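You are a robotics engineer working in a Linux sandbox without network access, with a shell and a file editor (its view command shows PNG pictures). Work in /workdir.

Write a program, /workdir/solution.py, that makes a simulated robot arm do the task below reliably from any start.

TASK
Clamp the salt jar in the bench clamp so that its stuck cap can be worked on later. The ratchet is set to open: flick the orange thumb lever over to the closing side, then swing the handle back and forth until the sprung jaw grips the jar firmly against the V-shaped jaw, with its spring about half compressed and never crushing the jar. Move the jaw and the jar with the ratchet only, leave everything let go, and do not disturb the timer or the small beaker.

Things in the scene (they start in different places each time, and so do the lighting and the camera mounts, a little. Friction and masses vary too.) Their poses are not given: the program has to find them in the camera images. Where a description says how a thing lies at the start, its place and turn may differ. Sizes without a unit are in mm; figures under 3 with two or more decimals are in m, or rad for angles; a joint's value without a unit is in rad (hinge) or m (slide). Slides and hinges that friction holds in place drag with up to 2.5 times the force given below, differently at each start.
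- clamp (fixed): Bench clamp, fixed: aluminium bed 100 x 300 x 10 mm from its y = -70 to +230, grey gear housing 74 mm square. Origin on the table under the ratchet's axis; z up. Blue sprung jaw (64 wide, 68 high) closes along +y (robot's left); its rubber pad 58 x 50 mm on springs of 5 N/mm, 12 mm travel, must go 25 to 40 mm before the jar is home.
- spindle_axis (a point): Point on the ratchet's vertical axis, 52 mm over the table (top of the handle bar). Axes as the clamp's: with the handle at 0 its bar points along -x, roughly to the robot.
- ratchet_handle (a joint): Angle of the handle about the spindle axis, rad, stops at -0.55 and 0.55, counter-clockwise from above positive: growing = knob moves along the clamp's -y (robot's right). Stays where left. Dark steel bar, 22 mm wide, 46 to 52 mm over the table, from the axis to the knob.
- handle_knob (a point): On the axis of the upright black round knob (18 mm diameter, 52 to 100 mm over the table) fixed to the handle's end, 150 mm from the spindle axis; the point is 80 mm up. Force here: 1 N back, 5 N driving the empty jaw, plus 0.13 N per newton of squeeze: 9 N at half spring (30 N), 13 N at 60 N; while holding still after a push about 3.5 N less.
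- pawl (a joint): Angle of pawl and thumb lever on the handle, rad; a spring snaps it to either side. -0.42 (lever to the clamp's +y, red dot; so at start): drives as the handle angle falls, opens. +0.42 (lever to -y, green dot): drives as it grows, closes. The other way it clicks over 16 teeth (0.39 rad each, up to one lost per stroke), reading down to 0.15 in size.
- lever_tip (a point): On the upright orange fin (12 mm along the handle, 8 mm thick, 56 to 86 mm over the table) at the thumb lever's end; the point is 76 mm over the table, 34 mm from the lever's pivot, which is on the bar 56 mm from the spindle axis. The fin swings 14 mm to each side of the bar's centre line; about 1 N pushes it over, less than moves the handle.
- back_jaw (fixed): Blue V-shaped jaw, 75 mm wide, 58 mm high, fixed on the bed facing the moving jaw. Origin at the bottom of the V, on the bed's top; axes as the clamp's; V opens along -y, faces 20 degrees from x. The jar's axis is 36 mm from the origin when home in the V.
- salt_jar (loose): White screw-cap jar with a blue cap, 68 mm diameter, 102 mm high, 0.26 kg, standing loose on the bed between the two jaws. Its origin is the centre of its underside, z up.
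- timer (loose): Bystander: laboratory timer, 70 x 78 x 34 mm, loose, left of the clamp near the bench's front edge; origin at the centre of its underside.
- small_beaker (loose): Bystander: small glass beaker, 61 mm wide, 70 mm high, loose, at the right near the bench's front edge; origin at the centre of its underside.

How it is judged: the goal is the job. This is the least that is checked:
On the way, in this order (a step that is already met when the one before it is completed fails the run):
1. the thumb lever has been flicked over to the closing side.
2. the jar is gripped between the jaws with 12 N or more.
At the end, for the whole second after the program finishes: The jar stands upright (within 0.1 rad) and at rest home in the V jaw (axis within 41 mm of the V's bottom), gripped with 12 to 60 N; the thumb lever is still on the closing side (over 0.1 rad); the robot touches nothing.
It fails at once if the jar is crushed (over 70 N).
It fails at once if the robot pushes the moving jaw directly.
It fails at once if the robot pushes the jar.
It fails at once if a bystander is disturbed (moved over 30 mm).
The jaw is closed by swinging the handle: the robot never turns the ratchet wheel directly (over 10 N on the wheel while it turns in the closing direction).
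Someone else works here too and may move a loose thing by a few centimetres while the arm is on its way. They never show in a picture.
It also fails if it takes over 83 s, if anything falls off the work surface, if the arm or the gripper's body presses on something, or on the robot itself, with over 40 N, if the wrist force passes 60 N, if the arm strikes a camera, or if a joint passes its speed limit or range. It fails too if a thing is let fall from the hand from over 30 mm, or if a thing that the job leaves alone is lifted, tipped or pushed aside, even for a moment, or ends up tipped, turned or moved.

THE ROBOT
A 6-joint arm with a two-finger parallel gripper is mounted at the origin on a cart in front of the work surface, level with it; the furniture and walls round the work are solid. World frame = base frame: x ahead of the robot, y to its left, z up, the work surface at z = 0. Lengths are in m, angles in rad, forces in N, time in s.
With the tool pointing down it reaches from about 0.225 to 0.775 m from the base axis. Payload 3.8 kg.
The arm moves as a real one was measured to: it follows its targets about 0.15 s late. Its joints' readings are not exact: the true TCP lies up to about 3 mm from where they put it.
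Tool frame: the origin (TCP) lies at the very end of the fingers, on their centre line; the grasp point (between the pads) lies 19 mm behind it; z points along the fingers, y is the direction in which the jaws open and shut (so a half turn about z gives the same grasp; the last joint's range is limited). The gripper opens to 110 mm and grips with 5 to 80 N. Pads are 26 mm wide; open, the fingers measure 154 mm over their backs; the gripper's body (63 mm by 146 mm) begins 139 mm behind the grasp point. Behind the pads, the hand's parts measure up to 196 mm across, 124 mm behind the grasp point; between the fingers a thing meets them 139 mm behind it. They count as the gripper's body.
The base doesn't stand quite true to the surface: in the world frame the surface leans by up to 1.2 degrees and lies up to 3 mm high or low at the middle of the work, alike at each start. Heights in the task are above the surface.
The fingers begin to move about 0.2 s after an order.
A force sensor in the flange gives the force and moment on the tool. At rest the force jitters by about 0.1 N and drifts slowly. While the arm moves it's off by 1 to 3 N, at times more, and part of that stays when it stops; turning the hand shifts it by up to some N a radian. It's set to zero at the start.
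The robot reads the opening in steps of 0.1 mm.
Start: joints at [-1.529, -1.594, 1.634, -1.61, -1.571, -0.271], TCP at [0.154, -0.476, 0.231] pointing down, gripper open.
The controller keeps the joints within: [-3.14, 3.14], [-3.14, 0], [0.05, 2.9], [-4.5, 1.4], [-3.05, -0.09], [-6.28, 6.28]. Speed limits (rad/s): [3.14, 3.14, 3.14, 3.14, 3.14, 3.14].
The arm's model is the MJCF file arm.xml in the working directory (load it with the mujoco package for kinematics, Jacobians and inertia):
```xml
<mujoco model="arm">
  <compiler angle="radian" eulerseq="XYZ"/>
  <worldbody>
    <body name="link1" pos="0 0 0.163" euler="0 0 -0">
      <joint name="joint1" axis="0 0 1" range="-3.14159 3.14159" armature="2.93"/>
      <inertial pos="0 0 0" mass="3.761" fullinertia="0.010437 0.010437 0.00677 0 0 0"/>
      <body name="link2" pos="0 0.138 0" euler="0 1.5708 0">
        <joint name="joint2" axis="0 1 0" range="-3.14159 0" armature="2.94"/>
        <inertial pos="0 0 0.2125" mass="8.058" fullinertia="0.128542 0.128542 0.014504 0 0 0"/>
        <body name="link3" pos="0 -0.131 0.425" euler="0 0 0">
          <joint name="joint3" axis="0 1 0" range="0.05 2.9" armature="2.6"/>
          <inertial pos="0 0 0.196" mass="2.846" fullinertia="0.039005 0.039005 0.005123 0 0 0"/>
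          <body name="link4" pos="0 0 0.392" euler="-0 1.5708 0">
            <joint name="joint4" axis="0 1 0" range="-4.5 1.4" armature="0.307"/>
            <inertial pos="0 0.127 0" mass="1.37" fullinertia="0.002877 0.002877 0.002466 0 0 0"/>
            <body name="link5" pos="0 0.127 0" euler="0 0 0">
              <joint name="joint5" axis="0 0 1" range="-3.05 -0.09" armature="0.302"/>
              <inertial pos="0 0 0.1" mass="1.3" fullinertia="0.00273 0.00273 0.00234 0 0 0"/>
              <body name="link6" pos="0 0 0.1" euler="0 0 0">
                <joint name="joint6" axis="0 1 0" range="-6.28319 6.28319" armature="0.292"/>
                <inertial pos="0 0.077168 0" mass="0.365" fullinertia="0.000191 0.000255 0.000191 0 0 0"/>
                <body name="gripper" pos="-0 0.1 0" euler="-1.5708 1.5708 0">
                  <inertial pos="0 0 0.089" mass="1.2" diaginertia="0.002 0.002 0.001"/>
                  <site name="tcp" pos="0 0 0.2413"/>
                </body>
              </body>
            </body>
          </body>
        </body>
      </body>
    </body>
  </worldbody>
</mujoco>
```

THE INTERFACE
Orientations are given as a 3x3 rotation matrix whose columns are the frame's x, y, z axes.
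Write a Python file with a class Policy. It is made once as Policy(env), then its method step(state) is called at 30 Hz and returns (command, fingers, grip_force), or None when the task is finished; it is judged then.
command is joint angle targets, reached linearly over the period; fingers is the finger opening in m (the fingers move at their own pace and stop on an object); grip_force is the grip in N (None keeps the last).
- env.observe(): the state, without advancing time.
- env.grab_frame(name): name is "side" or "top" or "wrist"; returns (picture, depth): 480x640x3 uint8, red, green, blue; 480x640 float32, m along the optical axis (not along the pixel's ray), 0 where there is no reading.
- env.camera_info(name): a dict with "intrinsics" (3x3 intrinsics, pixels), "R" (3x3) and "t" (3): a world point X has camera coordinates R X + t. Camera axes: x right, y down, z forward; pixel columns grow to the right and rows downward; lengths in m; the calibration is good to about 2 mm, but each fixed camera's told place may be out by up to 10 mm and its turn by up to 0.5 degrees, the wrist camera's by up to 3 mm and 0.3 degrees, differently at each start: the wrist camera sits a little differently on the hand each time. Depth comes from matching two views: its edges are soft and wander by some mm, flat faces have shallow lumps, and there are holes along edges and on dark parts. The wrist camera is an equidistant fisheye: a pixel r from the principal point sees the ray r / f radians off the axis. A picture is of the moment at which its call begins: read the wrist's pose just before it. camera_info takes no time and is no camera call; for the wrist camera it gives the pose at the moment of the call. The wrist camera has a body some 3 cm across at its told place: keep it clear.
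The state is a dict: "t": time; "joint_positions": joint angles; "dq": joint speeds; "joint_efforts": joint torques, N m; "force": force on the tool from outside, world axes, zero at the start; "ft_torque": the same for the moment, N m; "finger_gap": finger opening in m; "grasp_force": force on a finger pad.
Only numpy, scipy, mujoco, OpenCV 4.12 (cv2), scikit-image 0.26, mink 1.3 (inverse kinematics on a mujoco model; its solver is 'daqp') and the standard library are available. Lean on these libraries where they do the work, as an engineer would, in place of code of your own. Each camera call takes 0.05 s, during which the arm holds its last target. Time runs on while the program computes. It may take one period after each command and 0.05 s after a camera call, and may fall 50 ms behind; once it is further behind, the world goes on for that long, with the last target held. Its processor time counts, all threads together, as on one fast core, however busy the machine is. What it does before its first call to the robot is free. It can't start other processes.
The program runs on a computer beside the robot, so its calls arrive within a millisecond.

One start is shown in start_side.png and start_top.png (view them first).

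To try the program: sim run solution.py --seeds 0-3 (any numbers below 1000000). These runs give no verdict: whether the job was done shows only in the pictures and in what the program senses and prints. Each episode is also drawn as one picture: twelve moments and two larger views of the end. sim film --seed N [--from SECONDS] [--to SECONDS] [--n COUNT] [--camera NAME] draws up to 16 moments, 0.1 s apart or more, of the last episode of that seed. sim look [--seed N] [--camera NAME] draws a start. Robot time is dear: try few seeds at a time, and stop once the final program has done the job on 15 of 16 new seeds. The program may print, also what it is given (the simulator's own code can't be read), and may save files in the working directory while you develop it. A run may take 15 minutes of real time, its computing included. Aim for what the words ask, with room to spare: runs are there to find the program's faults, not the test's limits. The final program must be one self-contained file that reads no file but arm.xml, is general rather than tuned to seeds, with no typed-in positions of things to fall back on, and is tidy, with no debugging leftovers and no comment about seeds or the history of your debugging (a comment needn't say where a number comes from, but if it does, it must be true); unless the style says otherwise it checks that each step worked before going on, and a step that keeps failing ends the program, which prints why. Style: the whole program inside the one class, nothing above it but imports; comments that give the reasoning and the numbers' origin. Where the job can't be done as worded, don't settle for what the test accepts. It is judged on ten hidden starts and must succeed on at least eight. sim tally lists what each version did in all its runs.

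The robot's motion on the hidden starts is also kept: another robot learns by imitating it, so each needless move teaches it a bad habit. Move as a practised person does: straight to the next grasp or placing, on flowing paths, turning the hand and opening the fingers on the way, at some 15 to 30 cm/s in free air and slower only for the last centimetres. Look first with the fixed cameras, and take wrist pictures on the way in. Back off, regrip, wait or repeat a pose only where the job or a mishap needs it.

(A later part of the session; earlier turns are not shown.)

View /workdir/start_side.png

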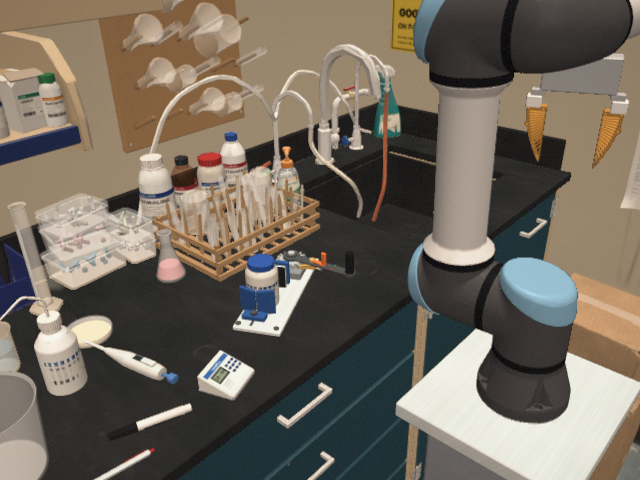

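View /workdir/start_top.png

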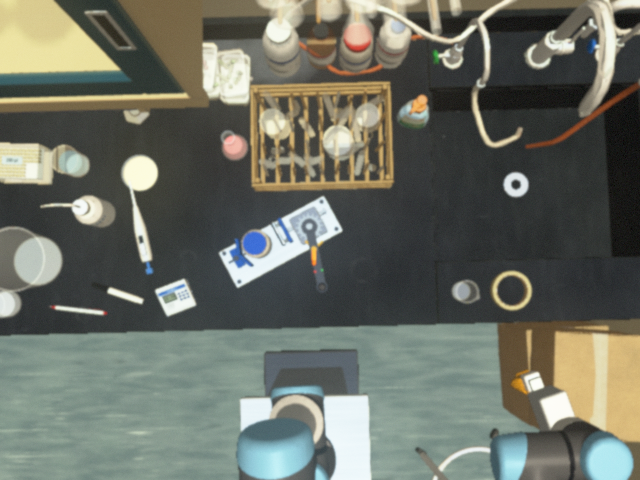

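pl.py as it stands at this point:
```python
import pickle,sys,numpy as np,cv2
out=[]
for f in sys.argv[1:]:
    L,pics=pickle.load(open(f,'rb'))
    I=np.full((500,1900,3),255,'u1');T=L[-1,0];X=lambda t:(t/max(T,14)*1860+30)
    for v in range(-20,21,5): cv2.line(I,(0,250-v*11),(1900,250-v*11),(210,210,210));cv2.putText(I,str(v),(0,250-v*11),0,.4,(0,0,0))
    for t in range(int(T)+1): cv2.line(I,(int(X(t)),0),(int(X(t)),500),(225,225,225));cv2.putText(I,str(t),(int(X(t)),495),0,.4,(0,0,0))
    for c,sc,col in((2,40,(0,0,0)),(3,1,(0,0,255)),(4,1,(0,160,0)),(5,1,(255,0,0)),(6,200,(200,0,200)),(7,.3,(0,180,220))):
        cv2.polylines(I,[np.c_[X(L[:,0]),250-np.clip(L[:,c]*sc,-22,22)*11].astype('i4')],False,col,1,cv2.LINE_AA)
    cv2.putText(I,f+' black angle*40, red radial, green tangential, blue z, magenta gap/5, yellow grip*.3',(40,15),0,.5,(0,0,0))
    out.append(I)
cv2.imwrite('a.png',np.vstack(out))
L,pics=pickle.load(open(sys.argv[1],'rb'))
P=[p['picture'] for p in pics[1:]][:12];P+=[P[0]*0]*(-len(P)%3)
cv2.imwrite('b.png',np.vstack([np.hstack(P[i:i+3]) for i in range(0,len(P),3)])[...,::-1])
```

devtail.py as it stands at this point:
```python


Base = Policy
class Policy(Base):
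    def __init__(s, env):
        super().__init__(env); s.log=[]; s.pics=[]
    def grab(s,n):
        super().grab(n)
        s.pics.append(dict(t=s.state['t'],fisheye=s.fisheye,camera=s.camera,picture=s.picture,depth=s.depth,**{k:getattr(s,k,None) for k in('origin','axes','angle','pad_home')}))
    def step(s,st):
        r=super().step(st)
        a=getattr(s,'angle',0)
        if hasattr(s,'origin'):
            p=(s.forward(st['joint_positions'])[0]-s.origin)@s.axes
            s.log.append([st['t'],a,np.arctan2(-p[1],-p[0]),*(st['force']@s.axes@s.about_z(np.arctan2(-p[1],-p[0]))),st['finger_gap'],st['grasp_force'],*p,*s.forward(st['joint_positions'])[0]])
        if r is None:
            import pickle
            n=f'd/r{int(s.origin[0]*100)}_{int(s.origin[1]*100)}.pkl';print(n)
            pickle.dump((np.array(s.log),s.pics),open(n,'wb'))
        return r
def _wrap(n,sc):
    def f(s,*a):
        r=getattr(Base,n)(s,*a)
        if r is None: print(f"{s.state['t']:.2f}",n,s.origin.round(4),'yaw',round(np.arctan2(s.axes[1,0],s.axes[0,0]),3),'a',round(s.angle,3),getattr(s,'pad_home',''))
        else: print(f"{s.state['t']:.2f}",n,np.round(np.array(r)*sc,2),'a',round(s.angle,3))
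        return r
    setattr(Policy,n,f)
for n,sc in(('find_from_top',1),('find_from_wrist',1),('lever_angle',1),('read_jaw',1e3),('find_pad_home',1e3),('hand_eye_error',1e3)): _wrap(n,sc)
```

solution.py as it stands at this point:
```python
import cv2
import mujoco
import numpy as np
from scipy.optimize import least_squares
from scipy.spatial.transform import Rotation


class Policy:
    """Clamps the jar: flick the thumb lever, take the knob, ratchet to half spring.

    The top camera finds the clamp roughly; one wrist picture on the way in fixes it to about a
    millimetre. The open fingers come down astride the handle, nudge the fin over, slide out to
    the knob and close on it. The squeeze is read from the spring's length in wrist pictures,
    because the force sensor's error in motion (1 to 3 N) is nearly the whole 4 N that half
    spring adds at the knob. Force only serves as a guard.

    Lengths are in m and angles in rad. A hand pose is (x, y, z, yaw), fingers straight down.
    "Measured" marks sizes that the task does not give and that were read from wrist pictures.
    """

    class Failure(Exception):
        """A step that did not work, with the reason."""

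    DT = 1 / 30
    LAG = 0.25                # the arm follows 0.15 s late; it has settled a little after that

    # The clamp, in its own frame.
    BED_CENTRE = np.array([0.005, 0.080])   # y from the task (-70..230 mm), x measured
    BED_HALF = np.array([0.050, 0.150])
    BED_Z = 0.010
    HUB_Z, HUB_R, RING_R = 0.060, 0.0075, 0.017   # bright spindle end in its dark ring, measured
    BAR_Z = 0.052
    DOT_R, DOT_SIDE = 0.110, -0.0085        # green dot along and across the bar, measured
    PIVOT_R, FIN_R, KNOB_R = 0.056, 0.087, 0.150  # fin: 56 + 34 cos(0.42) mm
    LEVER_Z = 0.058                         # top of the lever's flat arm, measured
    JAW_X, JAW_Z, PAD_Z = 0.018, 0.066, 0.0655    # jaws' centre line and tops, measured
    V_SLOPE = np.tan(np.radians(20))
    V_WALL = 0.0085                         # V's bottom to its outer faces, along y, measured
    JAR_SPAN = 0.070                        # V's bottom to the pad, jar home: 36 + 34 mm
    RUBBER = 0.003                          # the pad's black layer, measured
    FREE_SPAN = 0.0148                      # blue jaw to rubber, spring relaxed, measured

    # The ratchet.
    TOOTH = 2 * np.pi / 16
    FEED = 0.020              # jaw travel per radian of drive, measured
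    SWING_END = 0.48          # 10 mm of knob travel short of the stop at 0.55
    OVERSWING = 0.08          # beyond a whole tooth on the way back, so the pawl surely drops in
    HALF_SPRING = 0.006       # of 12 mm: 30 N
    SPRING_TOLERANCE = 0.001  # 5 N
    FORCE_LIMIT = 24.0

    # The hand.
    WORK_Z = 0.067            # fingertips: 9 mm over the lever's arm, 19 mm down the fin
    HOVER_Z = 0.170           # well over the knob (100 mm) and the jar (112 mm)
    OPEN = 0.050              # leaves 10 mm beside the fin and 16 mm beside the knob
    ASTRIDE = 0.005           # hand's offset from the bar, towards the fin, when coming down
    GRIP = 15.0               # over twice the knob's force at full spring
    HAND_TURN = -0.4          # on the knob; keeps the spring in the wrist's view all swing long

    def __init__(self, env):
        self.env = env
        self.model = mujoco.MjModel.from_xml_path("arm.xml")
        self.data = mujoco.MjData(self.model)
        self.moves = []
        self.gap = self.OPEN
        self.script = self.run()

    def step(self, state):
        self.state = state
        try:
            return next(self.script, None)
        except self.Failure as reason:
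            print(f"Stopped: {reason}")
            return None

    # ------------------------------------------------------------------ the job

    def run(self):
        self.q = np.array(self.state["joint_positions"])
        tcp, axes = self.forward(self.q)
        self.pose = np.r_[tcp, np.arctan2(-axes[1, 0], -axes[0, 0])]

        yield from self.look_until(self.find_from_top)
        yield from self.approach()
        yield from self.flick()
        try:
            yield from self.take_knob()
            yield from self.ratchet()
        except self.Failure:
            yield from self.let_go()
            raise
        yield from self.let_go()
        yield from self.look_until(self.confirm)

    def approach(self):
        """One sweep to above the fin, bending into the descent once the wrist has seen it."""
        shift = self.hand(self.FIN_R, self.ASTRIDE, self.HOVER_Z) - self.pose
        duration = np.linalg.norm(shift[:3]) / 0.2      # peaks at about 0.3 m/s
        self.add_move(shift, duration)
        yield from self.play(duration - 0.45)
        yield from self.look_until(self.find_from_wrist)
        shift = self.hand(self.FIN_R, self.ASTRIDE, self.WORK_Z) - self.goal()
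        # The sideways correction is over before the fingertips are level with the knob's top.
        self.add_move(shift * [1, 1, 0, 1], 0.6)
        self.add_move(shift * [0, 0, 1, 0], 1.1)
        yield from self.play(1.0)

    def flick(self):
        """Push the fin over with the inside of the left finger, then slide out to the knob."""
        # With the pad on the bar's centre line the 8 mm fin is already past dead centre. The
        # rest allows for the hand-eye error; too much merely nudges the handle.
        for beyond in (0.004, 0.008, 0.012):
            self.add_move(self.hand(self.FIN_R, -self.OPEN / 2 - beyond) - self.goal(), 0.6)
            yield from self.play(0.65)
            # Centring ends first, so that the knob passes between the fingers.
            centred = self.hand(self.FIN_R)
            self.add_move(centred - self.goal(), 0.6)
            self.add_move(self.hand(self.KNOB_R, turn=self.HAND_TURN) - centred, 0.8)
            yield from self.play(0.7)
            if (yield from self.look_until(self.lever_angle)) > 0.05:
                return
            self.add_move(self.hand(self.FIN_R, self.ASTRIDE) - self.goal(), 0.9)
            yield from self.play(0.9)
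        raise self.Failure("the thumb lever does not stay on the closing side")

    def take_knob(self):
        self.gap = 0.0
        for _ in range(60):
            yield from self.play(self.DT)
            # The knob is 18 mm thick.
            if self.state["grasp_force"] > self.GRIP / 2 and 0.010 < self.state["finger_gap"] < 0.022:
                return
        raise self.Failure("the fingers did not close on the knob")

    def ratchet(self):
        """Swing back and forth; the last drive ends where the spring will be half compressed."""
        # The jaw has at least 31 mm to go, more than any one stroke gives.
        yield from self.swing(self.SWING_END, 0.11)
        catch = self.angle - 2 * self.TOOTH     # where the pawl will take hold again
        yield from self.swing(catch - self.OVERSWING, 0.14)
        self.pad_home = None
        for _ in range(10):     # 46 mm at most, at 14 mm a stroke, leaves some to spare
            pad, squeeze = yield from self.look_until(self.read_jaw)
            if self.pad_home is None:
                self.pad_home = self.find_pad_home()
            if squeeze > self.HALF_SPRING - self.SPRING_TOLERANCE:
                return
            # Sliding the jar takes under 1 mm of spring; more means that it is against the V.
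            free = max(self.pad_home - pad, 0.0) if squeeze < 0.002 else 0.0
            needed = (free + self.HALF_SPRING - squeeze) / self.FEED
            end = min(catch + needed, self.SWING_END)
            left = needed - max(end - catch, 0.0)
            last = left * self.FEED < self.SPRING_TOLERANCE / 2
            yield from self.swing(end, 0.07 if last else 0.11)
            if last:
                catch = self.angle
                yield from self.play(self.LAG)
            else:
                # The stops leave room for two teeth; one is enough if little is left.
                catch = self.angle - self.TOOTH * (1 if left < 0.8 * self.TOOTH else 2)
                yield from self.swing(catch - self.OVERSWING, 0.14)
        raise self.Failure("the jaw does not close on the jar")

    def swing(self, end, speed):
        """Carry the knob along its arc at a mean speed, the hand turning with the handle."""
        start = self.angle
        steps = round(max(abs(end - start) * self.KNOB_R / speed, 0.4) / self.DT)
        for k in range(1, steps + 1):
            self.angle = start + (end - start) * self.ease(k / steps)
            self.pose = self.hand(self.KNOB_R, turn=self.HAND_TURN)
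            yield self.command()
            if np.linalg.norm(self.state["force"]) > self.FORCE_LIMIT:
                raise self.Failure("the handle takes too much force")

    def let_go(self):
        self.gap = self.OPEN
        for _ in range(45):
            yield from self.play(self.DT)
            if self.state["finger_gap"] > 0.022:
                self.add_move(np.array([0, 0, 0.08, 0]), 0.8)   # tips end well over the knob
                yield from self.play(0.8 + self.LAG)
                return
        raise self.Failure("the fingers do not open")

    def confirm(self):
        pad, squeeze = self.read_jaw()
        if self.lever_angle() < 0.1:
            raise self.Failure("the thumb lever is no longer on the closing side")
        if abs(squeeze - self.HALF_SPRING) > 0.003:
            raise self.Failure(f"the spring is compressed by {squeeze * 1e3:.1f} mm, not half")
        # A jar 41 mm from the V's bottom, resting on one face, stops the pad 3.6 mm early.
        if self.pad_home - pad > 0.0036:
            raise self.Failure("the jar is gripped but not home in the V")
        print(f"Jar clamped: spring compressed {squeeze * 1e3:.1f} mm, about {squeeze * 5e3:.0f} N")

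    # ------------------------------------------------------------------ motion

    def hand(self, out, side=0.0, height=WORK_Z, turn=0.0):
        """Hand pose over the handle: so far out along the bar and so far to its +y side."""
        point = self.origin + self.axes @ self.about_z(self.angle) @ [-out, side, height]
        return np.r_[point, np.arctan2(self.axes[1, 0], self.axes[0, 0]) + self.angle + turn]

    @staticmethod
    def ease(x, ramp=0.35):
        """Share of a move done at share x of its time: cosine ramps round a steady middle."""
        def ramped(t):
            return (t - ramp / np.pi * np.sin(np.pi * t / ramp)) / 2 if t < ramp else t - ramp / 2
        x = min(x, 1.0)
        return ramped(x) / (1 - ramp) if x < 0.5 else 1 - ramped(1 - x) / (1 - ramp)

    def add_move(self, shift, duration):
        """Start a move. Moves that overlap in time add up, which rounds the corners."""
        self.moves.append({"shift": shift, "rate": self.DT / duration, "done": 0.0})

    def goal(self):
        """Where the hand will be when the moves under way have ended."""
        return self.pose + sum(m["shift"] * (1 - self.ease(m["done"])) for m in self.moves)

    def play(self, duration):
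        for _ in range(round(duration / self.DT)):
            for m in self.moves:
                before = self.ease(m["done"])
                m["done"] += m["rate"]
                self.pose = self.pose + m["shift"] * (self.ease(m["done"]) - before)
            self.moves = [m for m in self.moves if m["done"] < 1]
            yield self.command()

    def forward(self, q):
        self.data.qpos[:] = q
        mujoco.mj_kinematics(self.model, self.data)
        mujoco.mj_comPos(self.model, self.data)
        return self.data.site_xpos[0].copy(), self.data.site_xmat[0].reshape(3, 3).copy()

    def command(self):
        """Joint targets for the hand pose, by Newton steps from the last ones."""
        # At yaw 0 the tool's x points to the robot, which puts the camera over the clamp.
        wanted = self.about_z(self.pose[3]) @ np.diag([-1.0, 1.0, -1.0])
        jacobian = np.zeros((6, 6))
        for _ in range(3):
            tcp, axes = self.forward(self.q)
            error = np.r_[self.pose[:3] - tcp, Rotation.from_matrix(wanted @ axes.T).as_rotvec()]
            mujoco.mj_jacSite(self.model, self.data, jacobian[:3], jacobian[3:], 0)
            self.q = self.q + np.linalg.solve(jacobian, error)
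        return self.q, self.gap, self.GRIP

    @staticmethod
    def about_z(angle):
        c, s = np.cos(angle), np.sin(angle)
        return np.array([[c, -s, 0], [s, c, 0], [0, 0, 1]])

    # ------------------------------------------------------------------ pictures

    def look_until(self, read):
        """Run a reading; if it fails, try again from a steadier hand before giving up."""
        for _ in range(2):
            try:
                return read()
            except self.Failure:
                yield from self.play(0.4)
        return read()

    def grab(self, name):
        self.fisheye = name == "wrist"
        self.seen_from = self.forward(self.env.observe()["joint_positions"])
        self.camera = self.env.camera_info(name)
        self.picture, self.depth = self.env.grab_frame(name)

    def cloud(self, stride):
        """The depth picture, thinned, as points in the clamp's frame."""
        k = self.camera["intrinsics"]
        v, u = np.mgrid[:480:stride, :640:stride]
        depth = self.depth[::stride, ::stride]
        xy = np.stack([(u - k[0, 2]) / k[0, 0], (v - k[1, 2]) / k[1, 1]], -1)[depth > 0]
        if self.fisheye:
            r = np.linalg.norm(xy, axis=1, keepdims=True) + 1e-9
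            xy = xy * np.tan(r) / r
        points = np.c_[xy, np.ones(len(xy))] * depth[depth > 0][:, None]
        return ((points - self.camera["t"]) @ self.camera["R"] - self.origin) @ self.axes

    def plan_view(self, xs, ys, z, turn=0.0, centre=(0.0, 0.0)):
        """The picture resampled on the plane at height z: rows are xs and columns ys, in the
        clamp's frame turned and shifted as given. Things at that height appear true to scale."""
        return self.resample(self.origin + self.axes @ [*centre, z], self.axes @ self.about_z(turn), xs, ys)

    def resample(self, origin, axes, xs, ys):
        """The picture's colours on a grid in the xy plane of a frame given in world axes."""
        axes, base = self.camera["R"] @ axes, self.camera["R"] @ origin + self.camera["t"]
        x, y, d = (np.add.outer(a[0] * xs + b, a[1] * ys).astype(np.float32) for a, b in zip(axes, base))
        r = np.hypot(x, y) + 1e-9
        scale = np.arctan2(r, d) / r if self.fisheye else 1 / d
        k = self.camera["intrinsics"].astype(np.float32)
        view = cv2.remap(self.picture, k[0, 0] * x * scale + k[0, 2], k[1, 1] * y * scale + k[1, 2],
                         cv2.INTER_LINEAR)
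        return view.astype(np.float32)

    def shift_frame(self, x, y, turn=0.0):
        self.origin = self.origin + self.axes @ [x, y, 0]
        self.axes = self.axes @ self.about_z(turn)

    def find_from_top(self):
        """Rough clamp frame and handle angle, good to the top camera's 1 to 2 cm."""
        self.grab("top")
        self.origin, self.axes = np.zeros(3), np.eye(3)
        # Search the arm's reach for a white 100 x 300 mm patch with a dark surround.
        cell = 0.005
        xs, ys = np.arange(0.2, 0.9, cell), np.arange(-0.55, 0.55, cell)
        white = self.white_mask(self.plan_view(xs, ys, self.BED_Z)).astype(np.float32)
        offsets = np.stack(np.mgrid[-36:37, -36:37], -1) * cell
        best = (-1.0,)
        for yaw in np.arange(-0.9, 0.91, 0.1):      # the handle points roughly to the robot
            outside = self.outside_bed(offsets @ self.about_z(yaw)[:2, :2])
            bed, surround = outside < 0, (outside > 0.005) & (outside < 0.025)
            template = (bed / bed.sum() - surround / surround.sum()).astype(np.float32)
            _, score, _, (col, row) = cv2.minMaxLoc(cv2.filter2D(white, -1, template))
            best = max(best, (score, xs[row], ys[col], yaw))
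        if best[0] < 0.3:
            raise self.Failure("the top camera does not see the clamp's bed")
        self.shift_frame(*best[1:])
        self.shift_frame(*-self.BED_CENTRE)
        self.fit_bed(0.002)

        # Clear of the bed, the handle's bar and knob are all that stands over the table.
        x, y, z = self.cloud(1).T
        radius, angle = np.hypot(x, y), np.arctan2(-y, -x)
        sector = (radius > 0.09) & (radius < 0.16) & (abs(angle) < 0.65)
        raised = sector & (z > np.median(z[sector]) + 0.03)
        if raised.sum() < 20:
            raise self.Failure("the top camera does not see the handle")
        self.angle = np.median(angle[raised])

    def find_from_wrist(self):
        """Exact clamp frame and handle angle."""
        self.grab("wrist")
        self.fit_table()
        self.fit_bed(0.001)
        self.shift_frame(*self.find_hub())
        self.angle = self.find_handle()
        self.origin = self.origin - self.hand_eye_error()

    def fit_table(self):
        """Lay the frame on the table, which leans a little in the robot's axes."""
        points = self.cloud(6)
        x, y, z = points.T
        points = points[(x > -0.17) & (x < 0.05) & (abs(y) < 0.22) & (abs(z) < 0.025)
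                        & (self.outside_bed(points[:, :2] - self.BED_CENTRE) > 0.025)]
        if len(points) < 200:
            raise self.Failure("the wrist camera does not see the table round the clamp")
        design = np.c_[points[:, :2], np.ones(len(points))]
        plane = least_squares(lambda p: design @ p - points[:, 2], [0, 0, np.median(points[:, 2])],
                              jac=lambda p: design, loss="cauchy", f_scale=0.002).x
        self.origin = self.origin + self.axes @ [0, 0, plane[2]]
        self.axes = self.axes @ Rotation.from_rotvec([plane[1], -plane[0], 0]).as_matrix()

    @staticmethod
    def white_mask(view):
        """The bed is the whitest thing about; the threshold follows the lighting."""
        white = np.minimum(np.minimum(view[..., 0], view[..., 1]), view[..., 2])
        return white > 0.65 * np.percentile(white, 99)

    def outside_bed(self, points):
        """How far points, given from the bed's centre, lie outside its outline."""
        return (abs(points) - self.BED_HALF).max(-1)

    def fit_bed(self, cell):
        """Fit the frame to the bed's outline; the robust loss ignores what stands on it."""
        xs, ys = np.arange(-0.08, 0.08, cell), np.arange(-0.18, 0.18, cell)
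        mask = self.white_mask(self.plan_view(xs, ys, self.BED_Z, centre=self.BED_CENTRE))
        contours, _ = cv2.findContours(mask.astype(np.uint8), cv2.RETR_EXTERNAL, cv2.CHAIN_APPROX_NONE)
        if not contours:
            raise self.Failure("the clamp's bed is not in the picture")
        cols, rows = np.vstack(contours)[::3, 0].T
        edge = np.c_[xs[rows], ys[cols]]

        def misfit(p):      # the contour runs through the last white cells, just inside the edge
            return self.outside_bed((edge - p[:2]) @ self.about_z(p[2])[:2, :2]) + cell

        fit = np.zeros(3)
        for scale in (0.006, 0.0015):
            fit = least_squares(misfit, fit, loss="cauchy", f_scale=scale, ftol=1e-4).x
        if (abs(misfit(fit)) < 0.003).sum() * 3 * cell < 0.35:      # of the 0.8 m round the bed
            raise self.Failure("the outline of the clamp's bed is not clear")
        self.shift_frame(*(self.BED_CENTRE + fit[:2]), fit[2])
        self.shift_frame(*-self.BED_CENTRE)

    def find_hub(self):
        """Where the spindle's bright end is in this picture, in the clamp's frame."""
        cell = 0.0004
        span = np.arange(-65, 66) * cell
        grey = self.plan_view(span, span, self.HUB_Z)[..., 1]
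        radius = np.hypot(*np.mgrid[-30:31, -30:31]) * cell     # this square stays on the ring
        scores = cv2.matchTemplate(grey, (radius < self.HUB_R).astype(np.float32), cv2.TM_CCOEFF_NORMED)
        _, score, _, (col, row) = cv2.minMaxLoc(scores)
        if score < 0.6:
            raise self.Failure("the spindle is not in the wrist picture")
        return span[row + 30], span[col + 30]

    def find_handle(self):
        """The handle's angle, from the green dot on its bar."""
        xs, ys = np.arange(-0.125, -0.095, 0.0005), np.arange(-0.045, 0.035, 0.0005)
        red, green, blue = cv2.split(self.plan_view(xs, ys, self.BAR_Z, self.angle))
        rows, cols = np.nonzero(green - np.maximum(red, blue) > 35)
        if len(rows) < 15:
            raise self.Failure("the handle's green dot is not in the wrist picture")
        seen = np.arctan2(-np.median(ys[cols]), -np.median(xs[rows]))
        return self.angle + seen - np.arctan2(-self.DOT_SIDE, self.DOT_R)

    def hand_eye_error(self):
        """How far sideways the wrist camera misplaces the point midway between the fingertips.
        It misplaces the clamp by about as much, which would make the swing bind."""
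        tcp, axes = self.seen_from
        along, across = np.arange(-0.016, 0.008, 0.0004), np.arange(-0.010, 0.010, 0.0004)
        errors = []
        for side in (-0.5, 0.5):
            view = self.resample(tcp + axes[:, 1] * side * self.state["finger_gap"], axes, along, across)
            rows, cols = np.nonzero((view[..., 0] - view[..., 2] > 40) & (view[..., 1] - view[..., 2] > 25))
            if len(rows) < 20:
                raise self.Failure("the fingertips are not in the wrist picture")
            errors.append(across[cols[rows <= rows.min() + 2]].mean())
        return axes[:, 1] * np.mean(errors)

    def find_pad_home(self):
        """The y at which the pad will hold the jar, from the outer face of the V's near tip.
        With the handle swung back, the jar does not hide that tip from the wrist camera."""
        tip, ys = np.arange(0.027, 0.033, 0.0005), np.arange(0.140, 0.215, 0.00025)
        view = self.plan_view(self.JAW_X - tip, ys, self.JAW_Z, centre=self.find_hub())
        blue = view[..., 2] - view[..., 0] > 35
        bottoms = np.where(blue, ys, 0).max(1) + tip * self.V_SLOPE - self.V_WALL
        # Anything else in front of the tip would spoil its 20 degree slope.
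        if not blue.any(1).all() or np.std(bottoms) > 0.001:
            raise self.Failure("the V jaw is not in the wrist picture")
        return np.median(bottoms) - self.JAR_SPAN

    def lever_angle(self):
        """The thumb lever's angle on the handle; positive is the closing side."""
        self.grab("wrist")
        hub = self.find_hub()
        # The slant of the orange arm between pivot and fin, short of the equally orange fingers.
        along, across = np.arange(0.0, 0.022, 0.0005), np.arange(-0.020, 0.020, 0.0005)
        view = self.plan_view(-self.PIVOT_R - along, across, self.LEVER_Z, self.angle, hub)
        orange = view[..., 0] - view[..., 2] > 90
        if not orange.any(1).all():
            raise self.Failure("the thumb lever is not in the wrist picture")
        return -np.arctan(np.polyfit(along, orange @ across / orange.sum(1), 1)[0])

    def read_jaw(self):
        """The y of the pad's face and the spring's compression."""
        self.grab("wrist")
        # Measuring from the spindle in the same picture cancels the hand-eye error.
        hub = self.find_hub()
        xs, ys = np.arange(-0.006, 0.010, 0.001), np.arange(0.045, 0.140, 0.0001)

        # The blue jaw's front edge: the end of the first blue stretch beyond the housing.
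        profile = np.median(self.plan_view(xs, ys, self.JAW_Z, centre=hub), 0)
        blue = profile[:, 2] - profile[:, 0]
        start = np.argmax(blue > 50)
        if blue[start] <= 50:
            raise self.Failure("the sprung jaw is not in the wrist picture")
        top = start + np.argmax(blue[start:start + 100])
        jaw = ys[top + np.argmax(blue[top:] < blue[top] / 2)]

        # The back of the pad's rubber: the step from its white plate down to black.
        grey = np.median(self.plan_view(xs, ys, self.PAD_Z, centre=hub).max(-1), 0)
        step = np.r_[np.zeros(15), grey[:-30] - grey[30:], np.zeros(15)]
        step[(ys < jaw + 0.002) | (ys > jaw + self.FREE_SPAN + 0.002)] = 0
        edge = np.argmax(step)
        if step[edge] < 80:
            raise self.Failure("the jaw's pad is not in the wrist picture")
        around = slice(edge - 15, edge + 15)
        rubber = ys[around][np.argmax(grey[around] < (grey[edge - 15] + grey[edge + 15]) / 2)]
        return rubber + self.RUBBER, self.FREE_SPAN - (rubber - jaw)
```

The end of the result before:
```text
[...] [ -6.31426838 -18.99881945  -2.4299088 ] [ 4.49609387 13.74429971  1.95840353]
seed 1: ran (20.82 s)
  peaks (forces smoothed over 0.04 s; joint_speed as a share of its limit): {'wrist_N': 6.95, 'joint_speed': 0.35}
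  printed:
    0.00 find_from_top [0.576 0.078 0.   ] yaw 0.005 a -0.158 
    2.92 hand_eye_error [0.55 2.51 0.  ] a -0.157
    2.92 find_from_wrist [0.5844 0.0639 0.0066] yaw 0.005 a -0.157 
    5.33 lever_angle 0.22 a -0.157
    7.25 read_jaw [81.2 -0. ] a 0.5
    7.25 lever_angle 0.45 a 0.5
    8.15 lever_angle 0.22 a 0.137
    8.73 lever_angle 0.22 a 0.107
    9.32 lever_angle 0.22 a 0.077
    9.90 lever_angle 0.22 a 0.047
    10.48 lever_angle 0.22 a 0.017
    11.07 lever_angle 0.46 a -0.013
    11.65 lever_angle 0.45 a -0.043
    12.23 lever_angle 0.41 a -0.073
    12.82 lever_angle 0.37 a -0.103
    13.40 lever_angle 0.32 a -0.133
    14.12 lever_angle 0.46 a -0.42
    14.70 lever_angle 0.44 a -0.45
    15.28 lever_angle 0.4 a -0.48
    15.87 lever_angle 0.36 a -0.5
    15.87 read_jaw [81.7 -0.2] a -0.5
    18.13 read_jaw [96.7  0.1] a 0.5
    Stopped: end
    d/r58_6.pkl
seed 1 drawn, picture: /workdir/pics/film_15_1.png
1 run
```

```bash
cd /workdir; python3 - <<'E'
s=open('solution.py').read()
def rep(a,b):
    global s
    assert a in s,a
    s=s.replace(a,b)
a=s.index("    def ratchet");b=s.index("    def let_go")
s=s[:a]+'''    def ratchet(self):
        """Swing back and forth; the last drive ends where the spring will be half compressed."""
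        # The jaw has at least 31 mm to go, far more than one stroke gives. This stroke also
        # seats the pawl on a tooth, so from here on it is known where it will take hold.
        yield from self.swing(self.SWING_END, self.DRIVE_SPEED)
        catch = yield from self.swing_back(2)
        for _ in range(12):     # enough for the longest way, 46 mm, even in steps of 6 mm
            pad, squeeze = yield from self.look_until(self.read_jaw)
            if squeeze > self.HALF_SPRING - self.SPRING_TOLERANCE:
                return
            if self.pad_home is None and self.angle < 0:
                self.pad_home = self.find_pad_home()
            # Sliding the jar takes under 1 mm of spring; more means that it is against the V.
            # While the V has not been seen, it is assumed that the jar may be home already.
            free = max(self.pad_home - pad, 0.0) if self.pad_home and squeeze < 0.0015 else 0.0
            needed = (free + self.HALF_SPRING - squeeze) / self.FEED
            end = min(catch + needed, self.SWING_END)
            left = needed - (end - catch)
            last = left * self.FEED < self.SPRING_TOLERANCE / 2
            if end > self.angle:
                yield from self.swing(end, self.FINAL_SPEED if last else self.DRIVE_SPEED)
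            if last:
                catch = self.angle
                yield from self.play(self.LAG)
            else:
                # The stops leave room for two teeth; one is enough if little is left.
                catch = yield from self.swing_back(1 if left < 0.85 * self.TOOTH else 2)
        raise self.Failure("the jaw does not close on the jar")

    def swing_back(self, teeth):
        """Click back over some teeth; returns the angle at which the pawl will drive again."""
        catch = self.angle - teeth * self.TOOTH
        yield from self.swing(catch - self.OVERSWING, self.RETURN_SPEED)
        return catch

    def swing(self, end, speed):
        """Carry the knob along its arc at a mean speed, the hand turning with the handle."""
        start = self.angle
        steps = round(max(abs(end - start) * self.KNOB_R / speed, 0.4) / self.DT)
        for k in range(1, steps + 1):
            angle = start + (end - start) * self.ease(k / steps)
            rate, self.angle = (angle - self.angle) / self.DT, angle
            self.pose = self.hand(self.KNOB_R + self.ARC_CUT * rate ** 2, turn=self.HAND_TURN)
            yield self.command()
            if np.linalg.norm(self.state["force"] - self.force_zero) > self.FORCE_LIMIT:
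                raise self.Failure("the handle takes too much force")

'''+s[b:]
rep('''< 0.022:
                return
        raise self.Failure("the fingers did not''','''< 0.022:
                return
        raise self.Failure("the fingers did not''')
rep('''    def take_knob(self):
''','''    def take_knob(self):
        self.force_zero = np.array(self.state["force"])     # turning the hand has shifted it
''')
rep('''        yield from self.flick()
        try:
''','''        try:
            yield from self.flick()
''')
rep('''        self.moves = []
''','''        self.moves = []
        self.pad_home = None
''')
rep('''            raise self.Failure("the V jaw is not in the wrist picture")
''','''            return None
''')
rep('''        With the handle swung back, the jar does not hide that tip from the wrist camera."""''','''        That tip shows beside the jar when the handle is swung back; None if it does not."""''')
rep("if self.pad_home - pad > 0.0036:","if self.pad_home and self.pad_home - pad > 0.0036:")
a=s.index("    SWING_END =");b=s.index("    # The hand.")
s=s[:a]+'''    SWING_END = 0.50          # 7 mm of knob travel short of the stop at 0.55
    OVERSWING = 0.19          # the pawl drops in up to 0.12 past a whole tooth, measured
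    HALF_SPRING = 0.006       # of 12 mm: 30 N
    SPRING_TOLERANCE = 0.0014     # 7 N
    FORCE_LIMIT = 35.0        # a jam: full spring at the worst friction takes about 20 N
    RETURN_SPEED, DRIVE_SPEED, FINAL_SPEED = 0.14, 0.12, 0.08       # mean, at the knob, m/s
    ARC_CUT = 0.0007          # the lagging arm runs inside an arc, by this much at 1 rad/s

'''+s[b:]
rep("# over twice the knob's force at full spring","# light, so that the knob can settle in the pads")
open('solution.py','w').write(s)
E
cat solution.py devtail.py | sed "s/if r is None: print(f/if r is None and n=='find_pad_home': print('NO V')\n        elif r is None: print(f/" > dev.py; rm d/r*; sim run dev.py --seeds 1-4
```

```text
seed 1: ran (15.62 s)
  peaks (forces smoothed over 0.04 s; joint_speed as a share of its limit): {'wrist_N': 9.57, 'joint_speed': 0.62}
  printed:
    0.00 find_from_top [0.576 0.078 0.   ] yaw 0.005 a -0.158 None
    2.92 hand_eye_error [0.55 2.51 0.  ] a -0.157
    2.92 find_from_wrist [0.5844 0.0639 0.0066] yaw 0.005 a -0.157 None
    5.33 lever_angle 0.22 a -0.157
    7.58 read_jaw [81.5 -0.1] a -0.475
    7.58 find_pad_home 110.28 a -0.475
    9.90 read_jaw [97.2 -0.1] a -0.475
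    11.82 read_jaw [110.2   2.4] a -0.083
    12.83 read_jaw [110.1   5.8] a 0.287
    14.22 read_jaw [110.3   5.6] a 0.287
    14.22 lever_angle 0.41 a 0.287
    Jar clamped: spring compressed 5.6 mm, about 28 N
    d/r58_6.pkl
seed 2: ran (15.78 s)
  peaks (forces smoothed over 0.04 s; joint_speed as a share of its limit): {'wrist_N': 9.41, 'joint_speed': 0.61}
  printed:
    0.00 find_from_top [ 0.5942 -0.104   0.    ] yaw -0.155 a -0.036 None
    2.28 hand_eye_error [-0.05 -0.17 -0.  ] a -0.059
    2.28 find_from_wrist [ 0.586  -0.1069  0.0009] yaw -0.162 a -0.059 None
    4.70 lever_angle 0.21 a -0.059
    6.82 read_jaw [82.5 -0.2] a -0.475
    6.82 find_pad_home 117.33 a -0.475
    9.13 read_jaw [98.4 -0.2] a -0.475
    11.45 read_jaw [ 1.142e+02 -1.000e-01] a -0.475
    13.00 read_jaw [115.8   6.9] a 0.176
    14.38 read_jaw [115.6   6.6] a 0.176
    14.38 lever_angle 0.39 a 0.176
    Jar clamped: spring compressed 6.6 mm, about 33 N
    d/r58_-10.pkl
seed 3: ran (14.65 s)
  peaks (forces smoothed over 0.04 s; joint_speed as a share of its limit): {'wrist_N': 10.88, 'joint_speed': 0.59}
  printed:
    0.00 find_from_top [ 0.5601 -0.0946  0.    ] yaw 0.222 a -0.052 None
    2.08 hand_eye_error [-0.01  0.35  0.  ] a -0.065
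    2.08 find_from_wrist [ 0.5617 -0.0866  0.004 ] yaw 0.21 a -0.065 None
    4.50 lever_angle 0.22 a -0.065
    6.62 read_jaw [82.1 -0.1] a -0.475
    6.62 find_pad_home 111.1 a -0.475
    8.93 read_jaw [97.8 -0. ] a -0.475
    10.85 read_jaw [110.7   2.3] a -0.083
    11.87 read_jaw [110.7   5.8] a 0.292
    13.25 read_jaw [110.5   5.5] a 0.292
    13.25 lever_angle 0.41 a 0.292
    Jar clamped: spring compressed 5.5 mm, about 27 N
    d/r56_-8.pkl
seed 4: ran (13.17 s)
  peaks (forces smoothed over 0.04 s; joint_speed as a share of its limit): {'wrist_N': 9.1, 'joint_speed': 0.57}
  printed:
    0.00 find_from_top [ 0.5251 -0.1646  0.    ] yaw 0.209 a -0.008 None
    1.68 hand_eye_error [0.03 0.56 0.  ] a -0.006
    1.68 find_from_wrist [ 0.5344 -0.1723 -0.0013] yaw 0.215 a -0.006 None
    4.10 lever_angle 0.22 a -0.006
    6.15 read_jaw [81.9 -0.1] a -0.475
    6.15 find_pad_home 108.01 a -0.475
    8.47 read_jaw [97.7 -0.1] a -0.475
    10.38 read_jaw [107.9   5. ] a -0.083
    11.77 read_jaw [107.7   5. ] a -0.083
    11.77 lever_angle 0.42 a -0.083
    Jar clamped: spring compressed 5.0 mm, about 25 N
    d/r53_-17.pkl
seed 1 drawn, picture: /workdir/pics/film_19_1.png
seed 2 drawn, picture: /workdir/pics/film_19_2.png
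seed 3 drawn, picture: /workdir/pics/film_19_3.png
seed 4 drawn, picture: /workdir/pics/film_19_4.png
4 run
```

```bash
cd /workdir; python3 pl.py d/r53_-17.pkl d/r58_6.pkl d/r58_-10.pkl
```

View /workdir/a.png

View /workdir/pics/film_19_2.png

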